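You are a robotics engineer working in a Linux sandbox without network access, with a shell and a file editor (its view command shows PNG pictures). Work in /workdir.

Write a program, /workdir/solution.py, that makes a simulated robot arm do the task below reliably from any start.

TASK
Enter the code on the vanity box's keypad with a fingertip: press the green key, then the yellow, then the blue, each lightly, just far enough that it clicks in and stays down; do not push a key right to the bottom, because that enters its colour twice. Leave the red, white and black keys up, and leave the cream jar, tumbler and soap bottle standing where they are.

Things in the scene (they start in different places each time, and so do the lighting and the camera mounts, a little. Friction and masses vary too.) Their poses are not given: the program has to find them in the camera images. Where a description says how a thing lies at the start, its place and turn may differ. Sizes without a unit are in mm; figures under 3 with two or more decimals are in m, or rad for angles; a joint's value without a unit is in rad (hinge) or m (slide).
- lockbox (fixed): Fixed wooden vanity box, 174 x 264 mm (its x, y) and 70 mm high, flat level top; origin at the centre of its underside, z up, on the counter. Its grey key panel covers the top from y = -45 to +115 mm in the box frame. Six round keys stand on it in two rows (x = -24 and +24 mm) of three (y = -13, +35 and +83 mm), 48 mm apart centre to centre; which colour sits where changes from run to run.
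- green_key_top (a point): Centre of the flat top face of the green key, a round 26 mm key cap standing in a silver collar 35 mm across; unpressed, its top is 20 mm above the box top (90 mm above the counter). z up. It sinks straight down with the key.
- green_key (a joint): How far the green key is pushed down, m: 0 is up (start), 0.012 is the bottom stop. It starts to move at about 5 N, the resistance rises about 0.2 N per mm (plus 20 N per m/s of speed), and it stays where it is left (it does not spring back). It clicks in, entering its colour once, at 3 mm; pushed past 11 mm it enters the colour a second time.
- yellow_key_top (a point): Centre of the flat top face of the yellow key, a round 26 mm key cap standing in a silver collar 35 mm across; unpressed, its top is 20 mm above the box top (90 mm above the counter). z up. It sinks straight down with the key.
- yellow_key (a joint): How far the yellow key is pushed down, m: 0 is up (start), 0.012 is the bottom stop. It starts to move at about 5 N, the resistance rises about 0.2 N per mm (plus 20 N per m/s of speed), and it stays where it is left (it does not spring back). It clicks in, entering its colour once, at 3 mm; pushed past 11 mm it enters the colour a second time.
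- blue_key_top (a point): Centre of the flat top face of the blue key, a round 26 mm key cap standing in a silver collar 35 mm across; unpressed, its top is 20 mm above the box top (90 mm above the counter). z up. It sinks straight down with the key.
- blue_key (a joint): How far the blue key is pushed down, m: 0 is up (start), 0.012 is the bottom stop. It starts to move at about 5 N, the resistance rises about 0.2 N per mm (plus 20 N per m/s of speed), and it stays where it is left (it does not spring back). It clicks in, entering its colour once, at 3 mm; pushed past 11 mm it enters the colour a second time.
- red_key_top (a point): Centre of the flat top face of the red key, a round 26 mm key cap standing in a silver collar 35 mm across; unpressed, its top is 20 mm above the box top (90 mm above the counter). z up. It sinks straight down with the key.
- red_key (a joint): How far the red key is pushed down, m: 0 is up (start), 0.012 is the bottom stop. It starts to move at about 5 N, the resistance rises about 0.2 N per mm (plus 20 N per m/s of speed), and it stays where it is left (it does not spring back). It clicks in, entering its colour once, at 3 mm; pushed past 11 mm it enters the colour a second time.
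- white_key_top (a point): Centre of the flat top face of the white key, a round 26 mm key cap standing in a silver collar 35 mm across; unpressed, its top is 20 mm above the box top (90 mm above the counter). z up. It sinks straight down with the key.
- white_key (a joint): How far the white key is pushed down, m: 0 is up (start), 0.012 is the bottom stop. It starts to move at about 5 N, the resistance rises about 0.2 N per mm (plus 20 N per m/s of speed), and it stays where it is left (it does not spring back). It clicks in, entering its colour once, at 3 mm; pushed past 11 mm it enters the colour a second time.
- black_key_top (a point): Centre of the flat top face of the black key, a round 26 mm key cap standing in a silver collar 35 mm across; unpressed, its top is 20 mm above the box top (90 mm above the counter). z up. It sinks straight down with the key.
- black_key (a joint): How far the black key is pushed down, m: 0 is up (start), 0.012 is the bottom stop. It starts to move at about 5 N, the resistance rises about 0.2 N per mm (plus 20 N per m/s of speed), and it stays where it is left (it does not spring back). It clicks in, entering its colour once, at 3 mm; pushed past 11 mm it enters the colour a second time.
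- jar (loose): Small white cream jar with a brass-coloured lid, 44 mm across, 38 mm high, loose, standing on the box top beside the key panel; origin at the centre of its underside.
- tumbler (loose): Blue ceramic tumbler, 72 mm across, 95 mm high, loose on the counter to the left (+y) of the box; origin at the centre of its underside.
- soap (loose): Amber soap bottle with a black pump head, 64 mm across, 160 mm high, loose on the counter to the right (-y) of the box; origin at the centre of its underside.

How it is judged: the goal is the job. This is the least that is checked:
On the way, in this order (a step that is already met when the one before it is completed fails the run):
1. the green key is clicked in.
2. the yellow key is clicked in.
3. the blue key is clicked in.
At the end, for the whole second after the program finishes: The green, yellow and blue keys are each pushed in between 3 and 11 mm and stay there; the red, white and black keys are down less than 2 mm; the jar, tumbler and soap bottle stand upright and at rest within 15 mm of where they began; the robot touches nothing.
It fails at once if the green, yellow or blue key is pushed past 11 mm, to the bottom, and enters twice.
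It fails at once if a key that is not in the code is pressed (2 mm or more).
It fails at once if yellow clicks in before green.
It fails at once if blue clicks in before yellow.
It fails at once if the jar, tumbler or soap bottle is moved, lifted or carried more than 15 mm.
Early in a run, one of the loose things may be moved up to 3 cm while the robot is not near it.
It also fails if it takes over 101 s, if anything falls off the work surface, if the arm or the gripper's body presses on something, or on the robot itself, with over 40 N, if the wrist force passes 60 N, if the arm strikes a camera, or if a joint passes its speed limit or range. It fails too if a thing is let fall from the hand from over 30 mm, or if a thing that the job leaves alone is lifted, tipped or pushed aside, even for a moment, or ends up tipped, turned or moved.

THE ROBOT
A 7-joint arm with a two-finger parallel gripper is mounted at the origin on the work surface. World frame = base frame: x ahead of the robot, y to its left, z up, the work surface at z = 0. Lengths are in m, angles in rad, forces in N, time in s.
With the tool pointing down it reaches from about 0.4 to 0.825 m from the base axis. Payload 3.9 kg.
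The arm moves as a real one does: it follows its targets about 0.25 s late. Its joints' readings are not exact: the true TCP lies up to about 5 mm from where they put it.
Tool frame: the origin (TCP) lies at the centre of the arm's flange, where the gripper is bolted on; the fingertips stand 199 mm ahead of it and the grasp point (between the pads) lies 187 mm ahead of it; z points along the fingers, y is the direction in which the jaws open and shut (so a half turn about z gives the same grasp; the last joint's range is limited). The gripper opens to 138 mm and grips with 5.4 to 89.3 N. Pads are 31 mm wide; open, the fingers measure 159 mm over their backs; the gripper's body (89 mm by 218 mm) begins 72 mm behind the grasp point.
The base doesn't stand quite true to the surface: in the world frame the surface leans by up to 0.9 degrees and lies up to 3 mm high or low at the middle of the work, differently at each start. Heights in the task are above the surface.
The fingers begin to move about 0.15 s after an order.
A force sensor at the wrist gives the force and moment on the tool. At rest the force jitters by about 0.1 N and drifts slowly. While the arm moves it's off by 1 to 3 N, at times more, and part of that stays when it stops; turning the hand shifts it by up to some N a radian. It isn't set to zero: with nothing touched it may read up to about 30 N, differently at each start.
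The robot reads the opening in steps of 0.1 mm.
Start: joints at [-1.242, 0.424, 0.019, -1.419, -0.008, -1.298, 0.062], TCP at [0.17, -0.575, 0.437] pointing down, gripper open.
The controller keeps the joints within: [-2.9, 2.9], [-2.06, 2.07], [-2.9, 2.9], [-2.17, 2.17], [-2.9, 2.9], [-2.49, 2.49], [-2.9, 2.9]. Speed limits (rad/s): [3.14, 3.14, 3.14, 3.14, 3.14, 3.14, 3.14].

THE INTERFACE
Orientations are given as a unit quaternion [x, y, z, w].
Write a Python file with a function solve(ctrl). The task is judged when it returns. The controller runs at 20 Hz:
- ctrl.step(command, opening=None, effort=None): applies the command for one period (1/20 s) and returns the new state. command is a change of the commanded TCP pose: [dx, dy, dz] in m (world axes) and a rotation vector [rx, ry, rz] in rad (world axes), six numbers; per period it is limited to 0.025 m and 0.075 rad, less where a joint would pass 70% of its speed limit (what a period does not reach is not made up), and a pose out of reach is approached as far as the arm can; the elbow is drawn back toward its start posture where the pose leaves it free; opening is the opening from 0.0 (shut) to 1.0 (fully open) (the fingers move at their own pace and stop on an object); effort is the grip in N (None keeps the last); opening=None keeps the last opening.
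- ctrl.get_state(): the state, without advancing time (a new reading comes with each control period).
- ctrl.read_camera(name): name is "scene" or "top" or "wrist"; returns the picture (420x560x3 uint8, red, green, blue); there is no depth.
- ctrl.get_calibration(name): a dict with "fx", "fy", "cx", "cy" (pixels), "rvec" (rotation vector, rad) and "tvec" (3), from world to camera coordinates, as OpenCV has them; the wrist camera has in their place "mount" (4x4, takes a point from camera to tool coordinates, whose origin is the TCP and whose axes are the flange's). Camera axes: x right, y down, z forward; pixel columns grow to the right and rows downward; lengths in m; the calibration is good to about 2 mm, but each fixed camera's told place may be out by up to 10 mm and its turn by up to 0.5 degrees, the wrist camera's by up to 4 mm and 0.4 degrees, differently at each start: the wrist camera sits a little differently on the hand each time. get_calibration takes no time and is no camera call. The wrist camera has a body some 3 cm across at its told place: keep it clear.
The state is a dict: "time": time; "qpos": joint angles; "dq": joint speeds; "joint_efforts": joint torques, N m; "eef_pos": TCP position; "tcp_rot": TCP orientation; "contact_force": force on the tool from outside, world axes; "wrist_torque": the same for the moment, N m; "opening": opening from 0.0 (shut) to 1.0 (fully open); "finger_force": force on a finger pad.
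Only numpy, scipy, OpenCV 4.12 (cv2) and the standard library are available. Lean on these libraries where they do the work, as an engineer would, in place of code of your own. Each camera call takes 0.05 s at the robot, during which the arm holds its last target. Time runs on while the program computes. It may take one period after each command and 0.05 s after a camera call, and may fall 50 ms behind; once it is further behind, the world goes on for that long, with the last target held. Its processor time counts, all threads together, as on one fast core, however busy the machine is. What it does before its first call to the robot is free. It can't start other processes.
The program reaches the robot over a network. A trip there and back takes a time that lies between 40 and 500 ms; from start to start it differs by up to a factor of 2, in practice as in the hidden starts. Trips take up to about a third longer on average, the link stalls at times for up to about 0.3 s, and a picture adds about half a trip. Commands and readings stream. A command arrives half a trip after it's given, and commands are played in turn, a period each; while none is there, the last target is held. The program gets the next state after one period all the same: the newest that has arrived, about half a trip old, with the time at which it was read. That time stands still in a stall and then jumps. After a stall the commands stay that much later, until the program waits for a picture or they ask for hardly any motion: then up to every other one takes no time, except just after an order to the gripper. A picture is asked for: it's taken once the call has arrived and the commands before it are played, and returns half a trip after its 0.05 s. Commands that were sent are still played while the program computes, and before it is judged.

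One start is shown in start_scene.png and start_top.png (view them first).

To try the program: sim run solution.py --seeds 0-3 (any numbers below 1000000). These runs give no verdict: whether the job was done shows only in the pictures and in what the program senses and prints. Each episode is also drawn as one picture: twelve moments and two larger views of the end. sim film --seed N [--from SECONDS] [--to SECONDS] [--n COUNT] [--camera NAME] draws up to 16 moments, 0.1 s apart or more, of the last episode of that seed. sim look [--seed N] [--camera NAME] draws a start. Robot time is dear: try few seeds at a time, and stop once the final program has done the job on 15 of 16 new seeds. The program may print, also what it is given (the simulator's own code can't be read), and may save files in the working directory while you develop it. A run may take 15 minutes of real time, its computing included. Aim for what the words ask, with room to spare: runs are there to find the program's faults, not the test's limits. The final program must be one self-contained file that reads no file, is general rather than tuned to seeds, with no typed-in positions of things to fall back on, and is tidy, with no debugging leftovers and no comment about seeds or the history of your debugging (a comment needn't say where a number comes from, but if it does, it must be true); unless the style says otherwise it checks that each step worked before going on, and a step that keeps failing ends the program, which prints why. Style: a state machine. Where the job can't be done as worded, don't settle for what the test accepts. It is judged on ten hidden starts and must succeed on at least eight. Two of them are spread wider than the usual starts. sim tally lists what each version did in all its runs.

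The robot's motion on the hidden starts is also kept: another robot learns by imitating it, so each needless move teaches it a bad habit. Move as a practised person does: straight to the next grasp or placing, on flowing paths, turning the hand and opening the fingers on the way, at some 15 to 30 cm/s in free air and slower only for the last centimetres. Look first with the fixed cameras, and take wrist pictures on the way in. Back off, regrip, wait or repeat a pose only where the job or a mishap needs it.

View /workdir/start_scene.png

View /workdir/start_top.png

```bash
cd /workdir; ls -la; sim --help; sim run --help; sim look --help; sim film --help; python3 -c "import cv2,scipy,numpy;print(cv2.__version__,scipy.__version__,numpy.__version__)"; nproc
```

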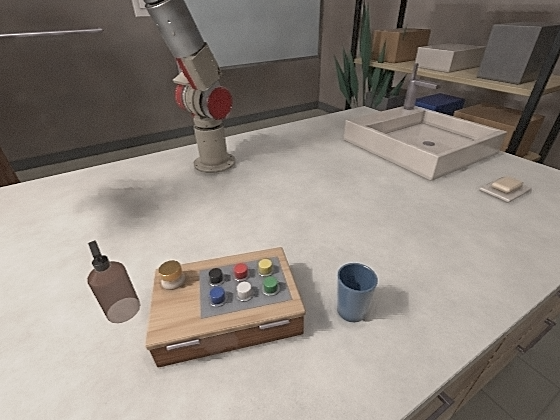

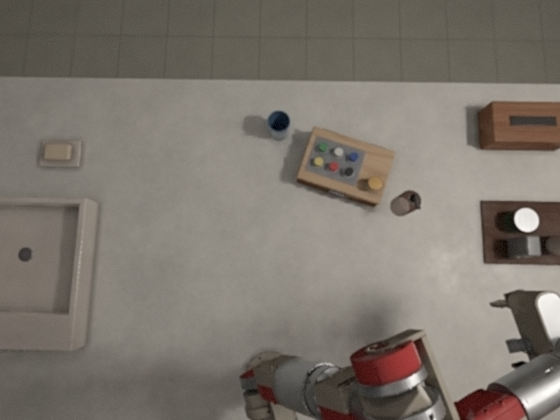

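```text
total 620
drwxr-xr-x  3 agent agent   4096 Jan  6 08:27 .
drwxr-xr-x 23 root  root    4096 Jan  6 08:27 ..
drwxr-xr-x  2 agent agent   4096 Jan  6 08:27 pics
-rw-r--r--  1 agent agent 344249 Jan  1  1970 start_scene.png
-rw-r--r--  1 agent agent 270983 Jan  1  1970 start_top.png
usage: sim [-h] {run,look,film,tally} ...

positional arguments:
  {run,look,film,tally}

options:
  -h, --help            show this help message and exit
usage: sim run [-h] [--seeds SEEDS] [--film] program

positional arguments:
  program

options:
  -h, --help     show this help message and exit
  --seeds SEEDS
  --film
usage: sim look [-h] [--seed SEED] [--camera CAMERA]

options:
  -h, --help       show this help message and exit
  --seed SEED
  --camera CAMERA
usage: sim film [-h] [--seed SEED] [--from START] [--to STOP] [--n N]
                [--camera CAMERA]

options:
  -h, --help       show this help message and exit
  --seed SEED
  --from START
  --to STOP
  --n N
  --camera CAMERA
4.12.0 1.16.1 2.3.5
4
```

```bash
cd /workdir; cat > probe0.py <<'E'
import numpy as np, cv2, pickle, time, os
def solve(ctrl):
    s=ctrl.get_state(); print(s)
    d={'s':s}
    for n in ['scene','top','wrist']:
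        c=ctrl.get_calibration(n); print(n,c)
        d[n]=(ctrl.read_camera(n),c)
        print(ctrl.get_state()['time'])
    k=len([f for f in os.listdir('data') if f.startswith('p0_')])
    pickle.dump(d,open(f'data/p0_{k}.pkl','wb'))
E
mkdir -p data; sim run probe0.py --seeds 0-1; ls data pics; sim look --seed 2; sim look --seed 3 --camera wrist; sim tally
```

```text
seed 0: ran (2.96 s)
  peaks (forces smoothed over 0.04 s; joint_speed as a share of its limit): {'wrist_N': 2.67, 'joint_speed': 0.02}
  printed:
    {'time': 0.0, 'qpos': array([-1.23788181,  0.43334861,  0.02594782, -1.42758108, -0.00338132,
           -1.29594715,  0.06227055]), 'dq': array([-0.00176783, -0.04030573, -0.00988424,  0.01595412, -0.00584855,
            0.02172566,  0.00281183]), 'joint_efforts': array([ -0.87466998, -27.92321721,  -1.6312105 ,  12.14591864,
            -0.94773628,  -0.11386395,   0.06115136]), 'eef_pos': array([ 0.17592545, -0.57394622,  0.42822339]), 'tcp_rot': array([ 0.80338551, -0.59539879, -0.0042701 , -0.00733275]), 'contact_force': array([  7.15203386,  13.69398292, -22.93408908]), 'wrist_torque': array([ 0.44901333, -0.02518976,  0.12258316]), 'finger_force': 0.0, 'opening': 1.0000436109899693}
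    scene {'fx': 304.6641614010442, 'fy': 304.6641614010442, 'cx': 278.1550265537623, 'cy': 209.5904070194279, 'rvec': array([ 1.92053806,  1.13356868, -0.58436309]), 'tvec': array([-0.23699588, -0.17061181,  1.15622663])}
    0.3833
    top {'fx': 391.53711307186103, 'fy': 391.53711307186103, 'cx': 273.81380417167685, 'cy': 212.09817882376342, 'rvec': array([ 2.12148731, -2.14434392,  0.16931527]), 'tvec': array([-0.00639268,  0.50160551,  1.14431514])}
    0.9417
    wrist {'fx': 459.8994104396047, 'fy': 459.8994104396047, 'cx': 268.6942527822723, 'cy': 215.57965682686572, 'mount': array([[ 9.17005850e-04, -9.66013592e-01, -2.58489649e-01,
             7.74396400e-02],
           [ 9.99997363e-01,  1.43009735e-03, -1.79693866e-03,
            -7.44926498e-04],
           [ 2.10553253e-03, -2.58487320e-01,  9.66012356e-01,
             1.97144423e-02],
           [ 0.00000000e+00,  0.00000000e+00,  0.00000000e+00,
             1.00000000e+00]])}
    1.4917
seed 1: ran (3.05 s)
  peaks (forces smoothed over 0.04 s; joint_speed as a share of its limit): {'wrist_N': 2.95, 'joint_speed': 0.02}
  printed:
    {'time': 0.0, 'qpos': array([-1.24716903,  0.43335845,  0.02576241, -1.42743147, -0.00383163,
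           -1.29449025,  0.06190231]), 'dq': array([-0.00925031, -0.03099767, -0.00598405,  0.03319676, -0.00923799,
            0.01724334, -0.00452804]), 'joint_efforts': array([  0.37480978, -28.12520288,  -1.27472783,  12.07426392,
            -0.7054357 ,  -0.13051449,   0.05056862]), 'eef_pos': array([ 0.17052943, -0.57583108,  0.42829656]), 'tcp_rot': array([ 0.80071281, -0.59899943, -0.00370693, -0.00670296]), 'contact_force': array([  2.02483202, -13.09211007,  -5.9148697 ]), 'wrist_torque': array([ 0.03227237, -0.02202207,  0.0388765 ]), 'finger_force': 0.0, 'opening': 1.0000436109899693}
    scene {'fx': 304.6641614010442, 'fy': 304.6641614010442, 'cx': 278.1550265537623, 'cy': 209.5904070194279, 'rvec': array([ 1.89552078,  1.06951662, -0.59819653]), 'tvec': array([-0.2599298 , -0.1540992 ,  1.14636581])}
    0.4
    top {'fx': 391.53711307186103, 'fy': 391.53711307186103, 'cx': 273.81380417167685, 'cy': 212.09817882376342, 'rvec': array([ 2.1137361 , -2.15708364,  0.16803137]), 'tvec': array([0.01843619, 0.49295174, 1.16433811])}
    0.9833
    wrist {'fx': 459.8994104396047, 'fy': 459.8994104396047, 'cx': 268.6942527822723, 'cy': 215.57965682686572, 'mount': array([[ 9.17005850e-04, -9.66013592e-01, -2.58489649e-01,
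             7.74395223e-02],
           [ 9.99997363e-01,  1.43009735e-03, -1.79693866e-03,
            -7.43796354e-04],
           [ 2.10553253e-03, -2.58487320e-01,  9.66012356e-01,
             1.97146032e-02],
           [ 0.00000000e+00,  0.00000000e+00,  0.00000000e+00,
             1.00000000e+00]])}
    1.575
2 run
data:
p0_0.pkl
p0_1.pkl

pics:
picture: /workdir/pics/look_1.png
picture: /workdir/pics/look_2.png
version 1, probe0.py: 2 runs, on seeds 0-1; peak wrist force 3 N, highest fall 0 mm, largest shift of a thing to be left alone 0 mm
The program as it stands hasn't run.
```

View /workdir/pics/look_1.png

View /workdir/pics/look_2.png

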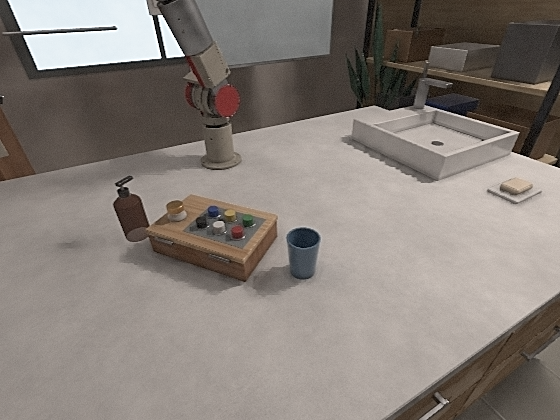

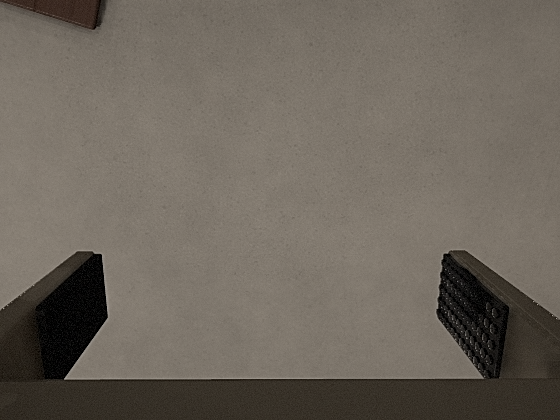

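```bash
cd /workdir; mkdir -p looks; for s in $(seq 4 19); do for c in top scene; do p=$(sim look --seed $s --camera $c | awk '{print $2}'); mv $p looks/${c}_$s.png; done; done
python3 -c "
import cv2,numpy as np
for c in ['top','scene']:
    ims=[cv2.imread(f'looks/{c}_{s}.png') for s in range(4,20)]
    print(ims[0].shape)
    cv2.imwrite(f'looks/m_{c}.png',np.vstack([np.hstack(ims[i*4:i*4+4]) for i in range(4)]))
"
```

View /workdir/looks/m_top.png

View /workdir/looks/m_scene.png

```text
(420, 560, 3)
(420, 560, 3)
```

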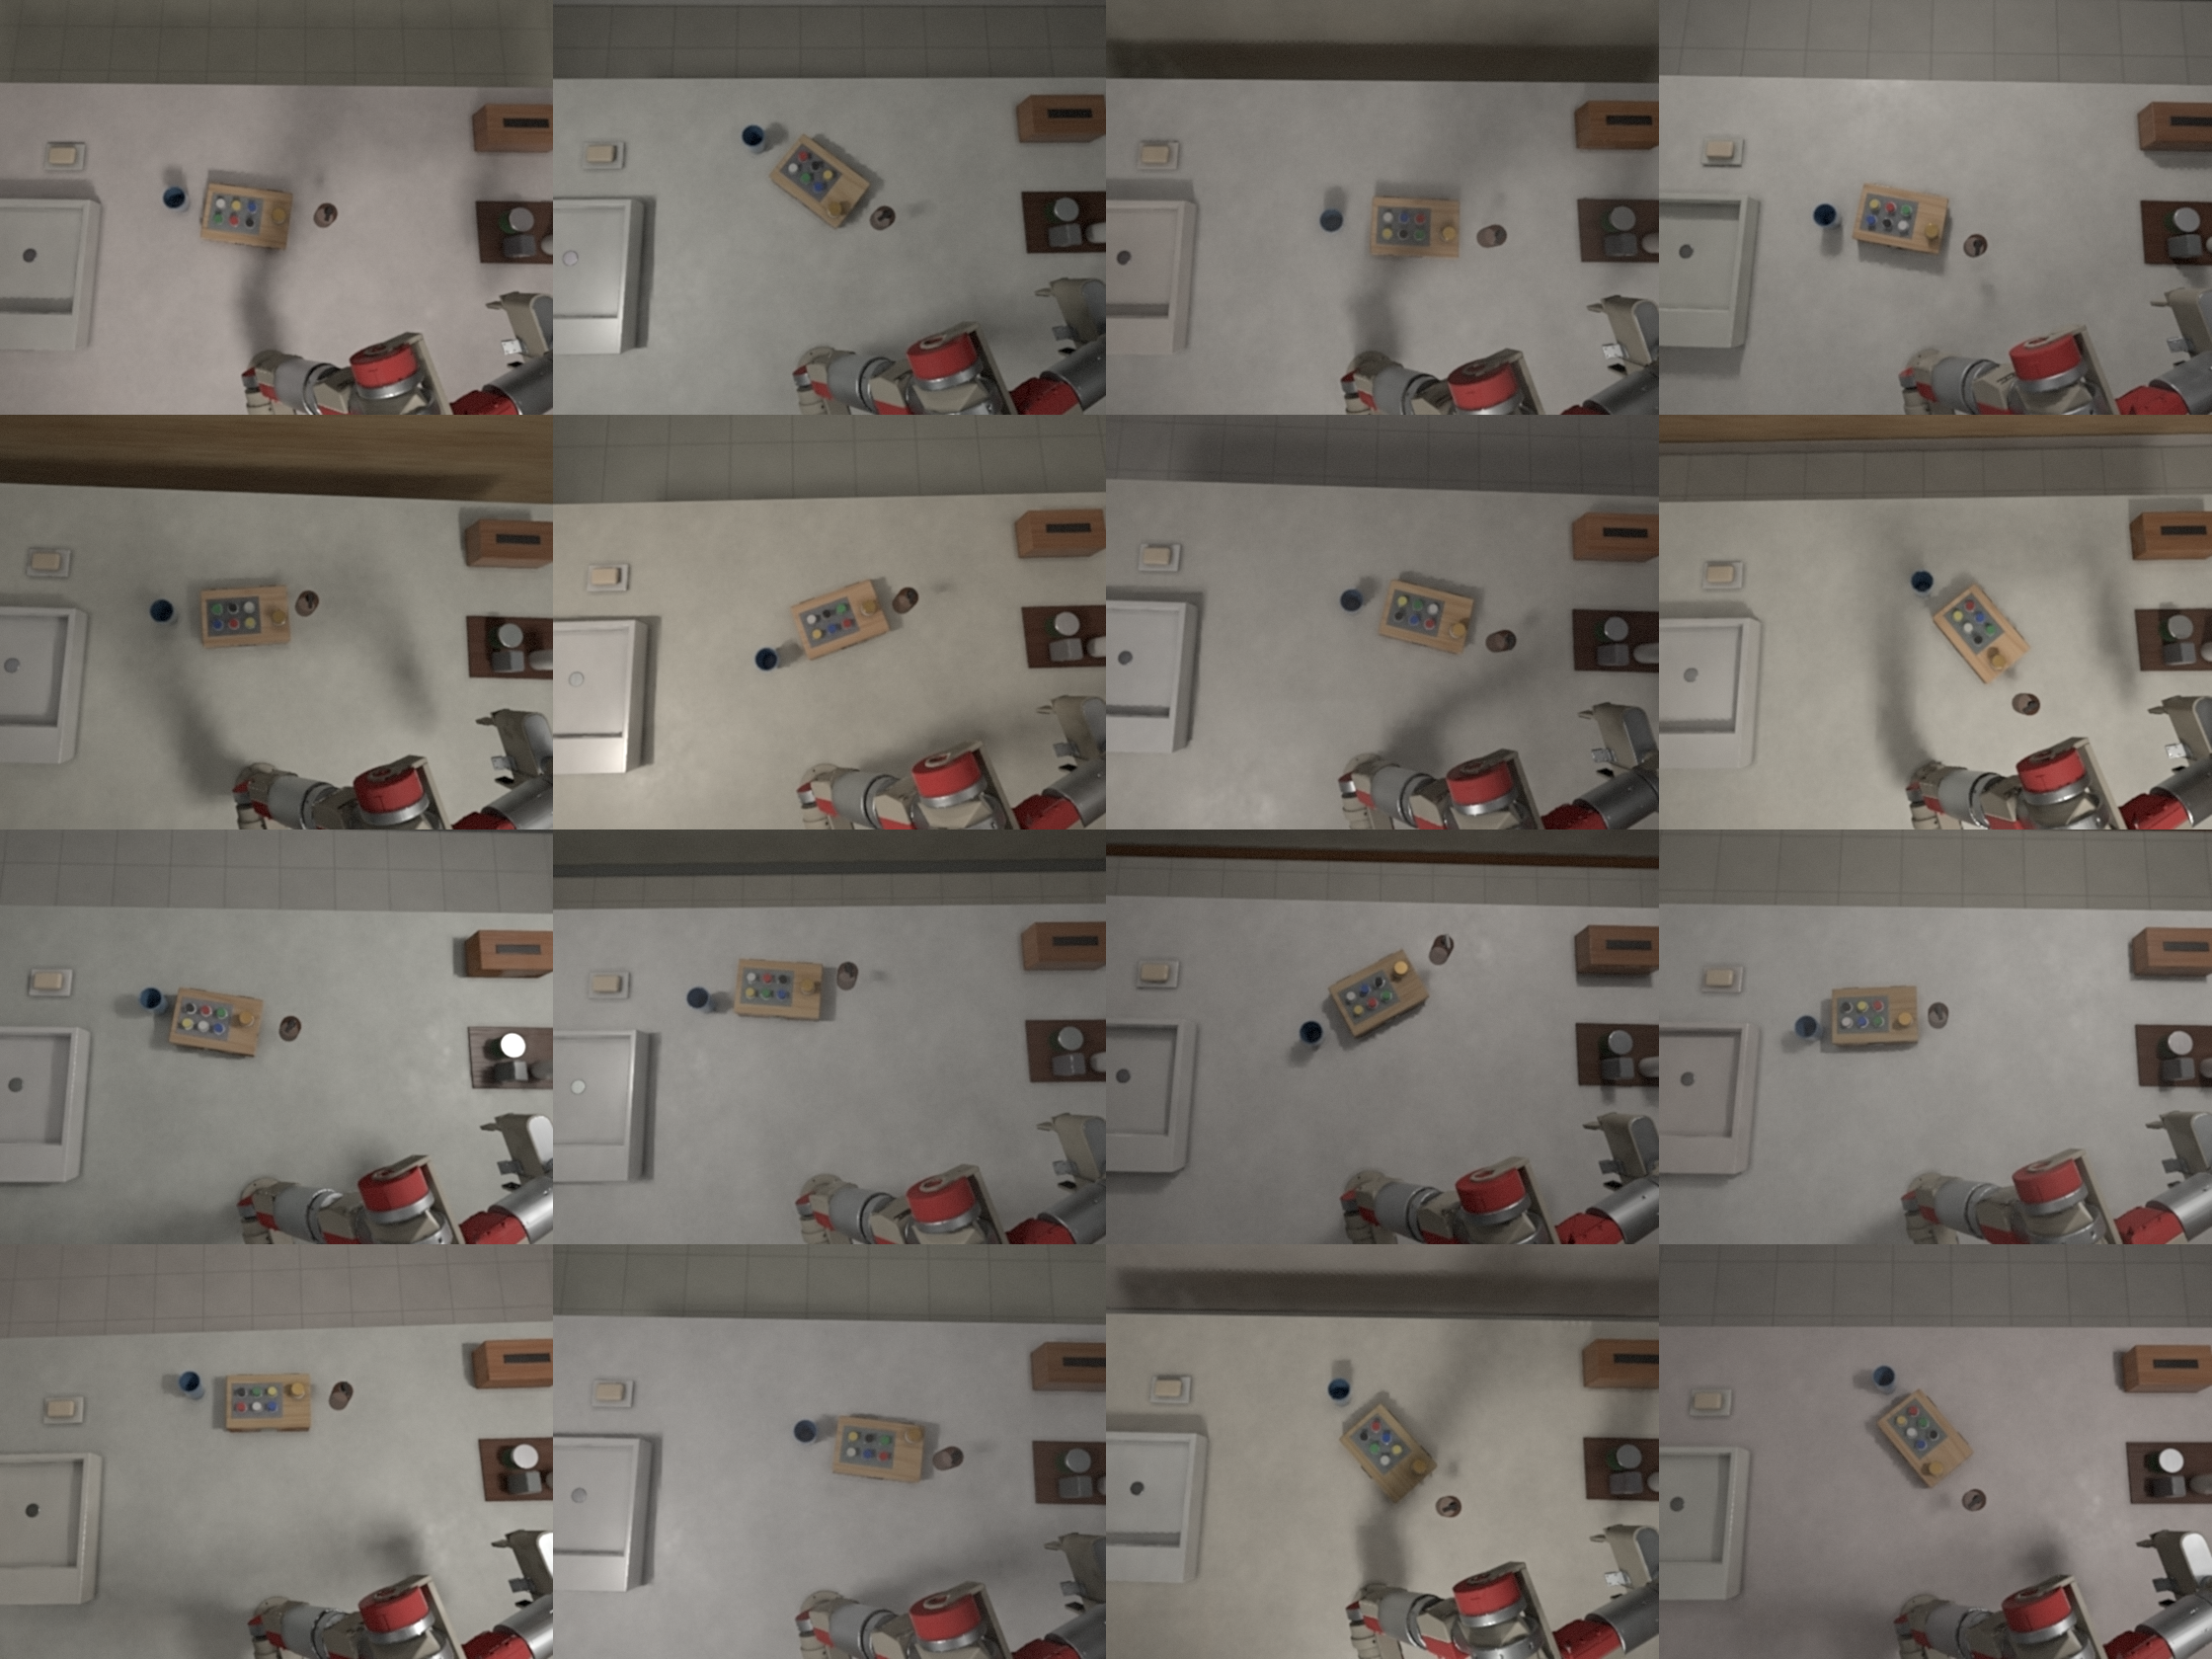

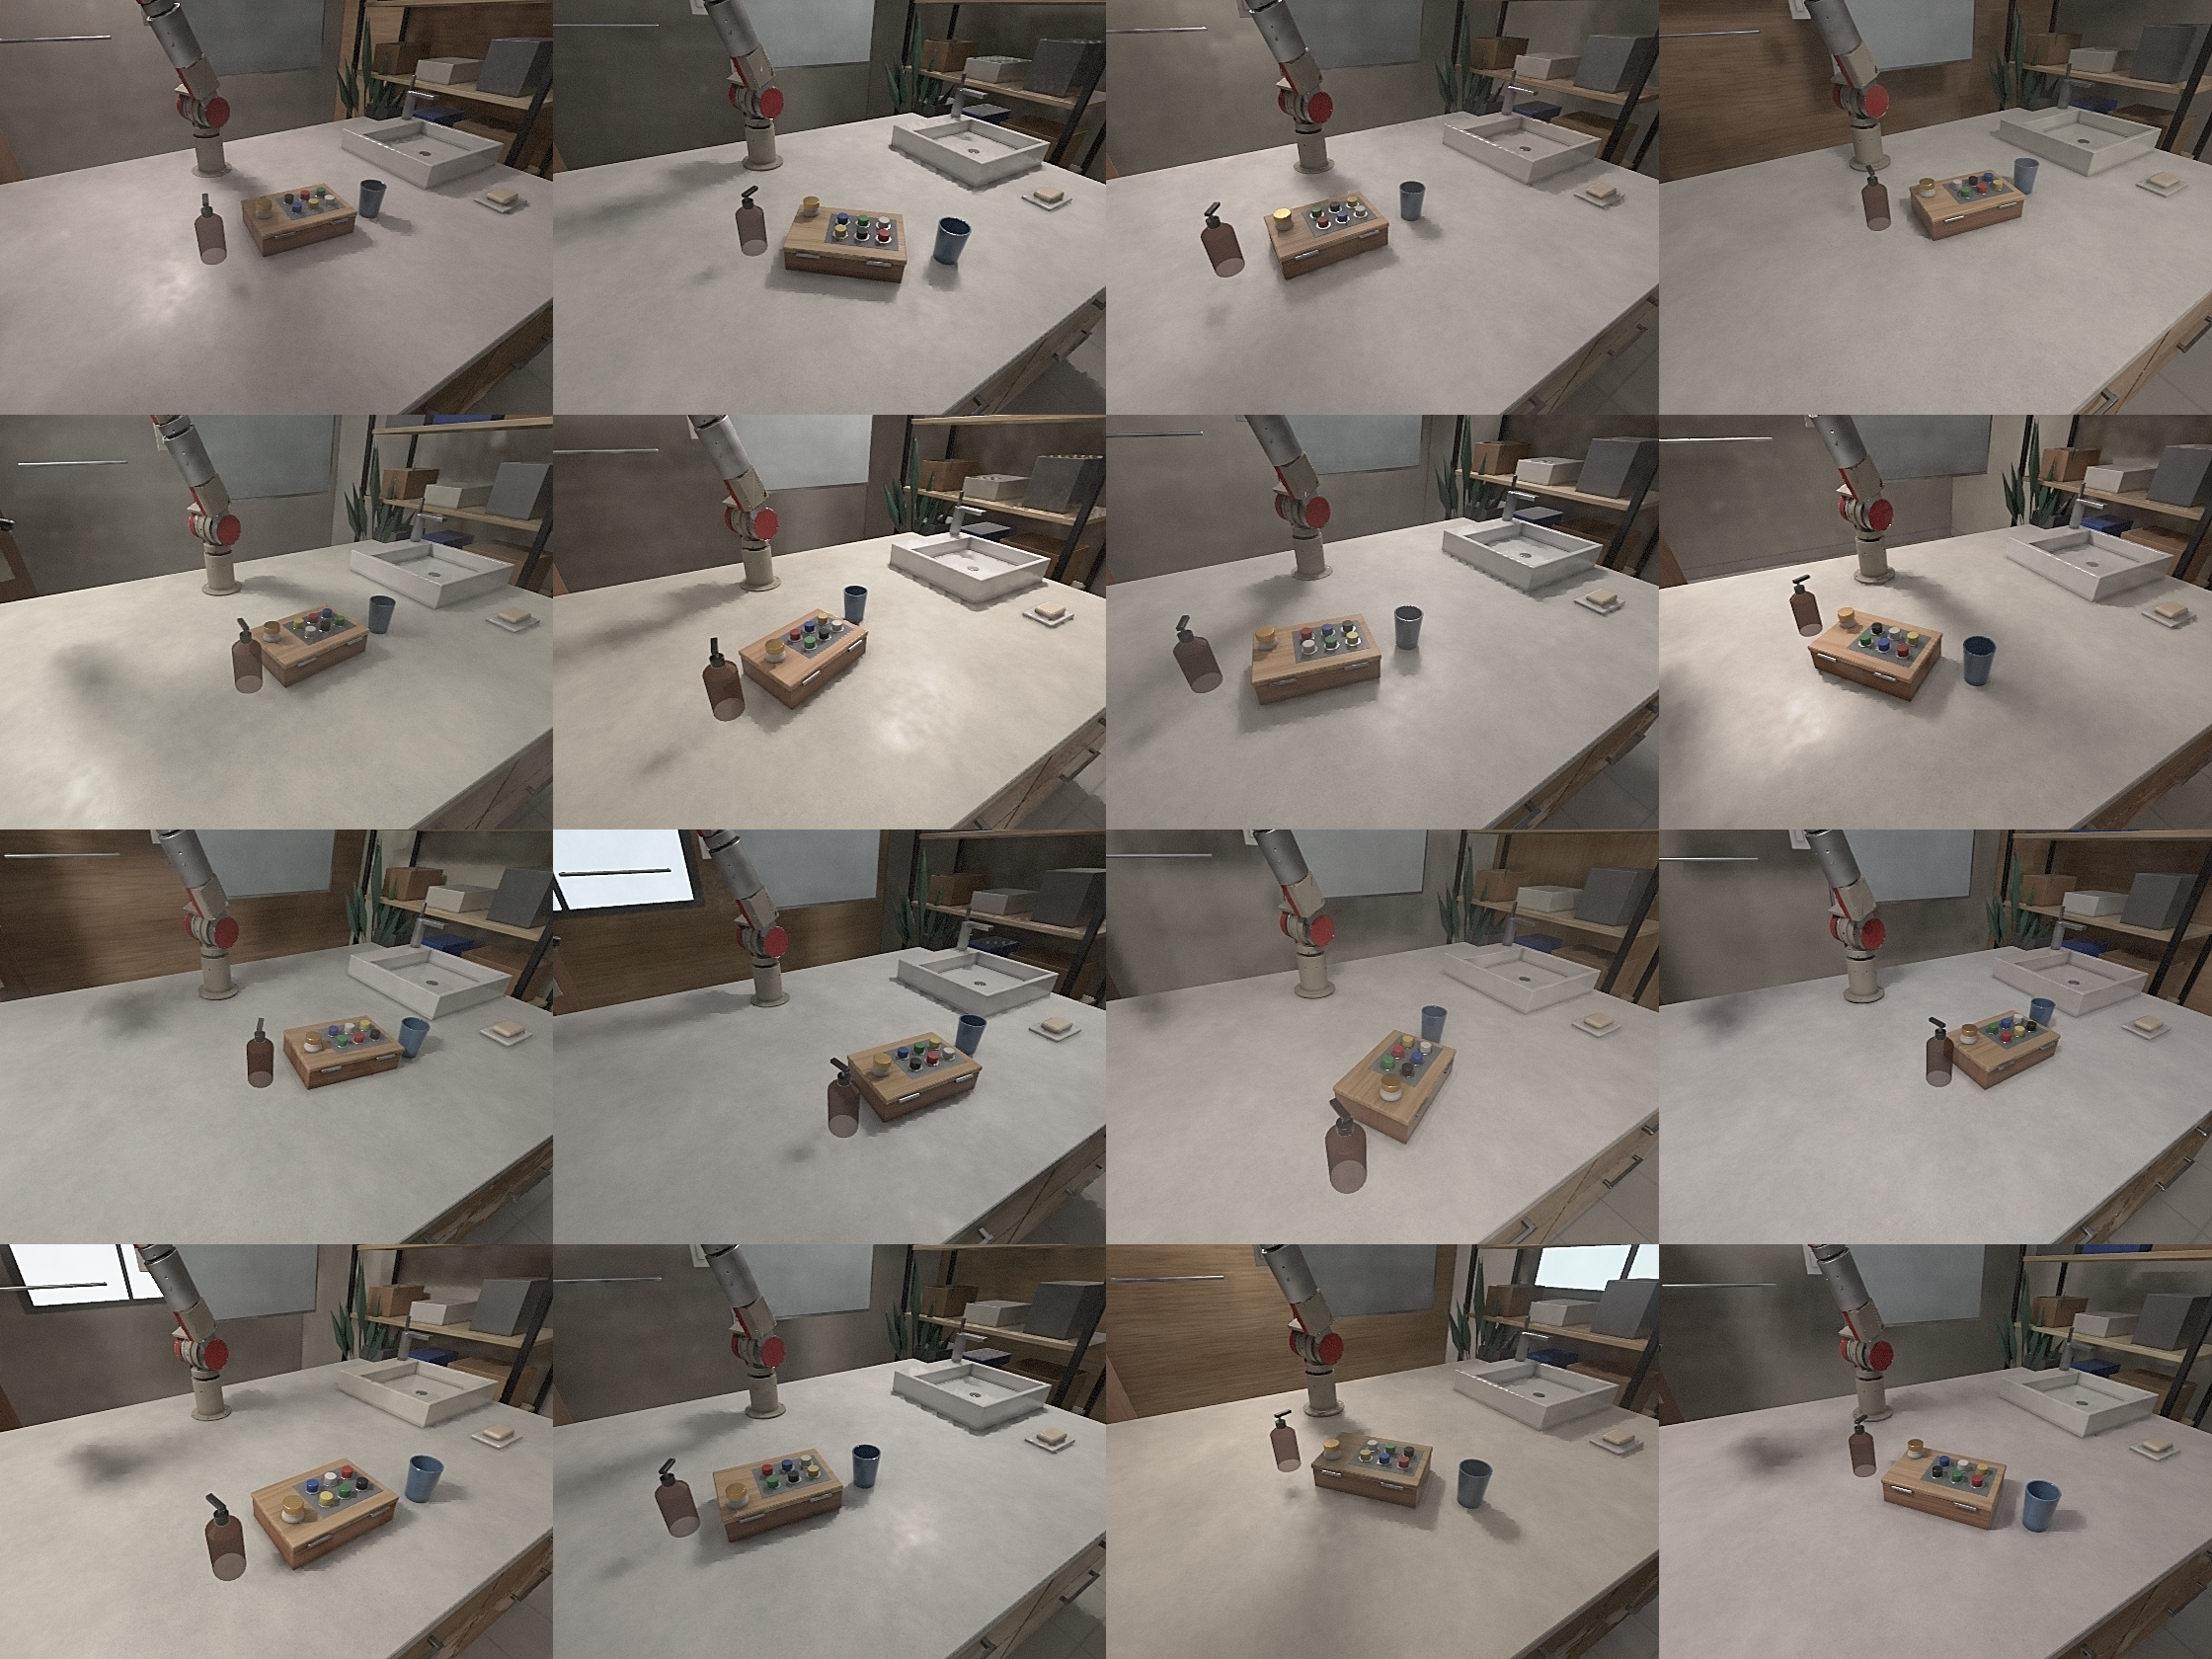

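```bash
cd /workdir; cat > rect.py <<'E'
import pickle,cv2,numpy as np
out=[]
for k in (0,1):
    d=pickle.load(open(f'data/p0_{k}.pkl','rb'))
    row=[]
    for n in ('top','scene'):
        im,c=d[n]
        K=np.array([[c['fx'],0,c['cx']],[0,c['fy'],c['cy']],[0,0,1]])
        R=cv2.Rodrigues(c['rvec'])[0]; t=c['tvec']
        print(n,-R.T@t)
        A=np.array([[0,-.001,.95],[-.001,0,.35],[0,0,.09],[0,0,1]])
        H=K@np.c_[R,t]@A
        row.append(cv2.warpPerspective(im,H,(700,650),flags=cv2.WARP_INVERSE_MAP|cv2.INTER_CUBIC))
    out.append(np.hstack(row))
cv2.imwrite('pics/rect.png',np.vstack(out)[...,::-1])
E
python3 rect.py
```

View /workdir/pics/rect.png

```text
top [ 0.30745601 -0.01778637  1.21089245]
scene [ 1.0301822  -0.31282135  0.51283809]
top [0.2999383  0.00541521 1.22842674]
scene [ 1.04036352 -0.32839106  0.46396949]
```

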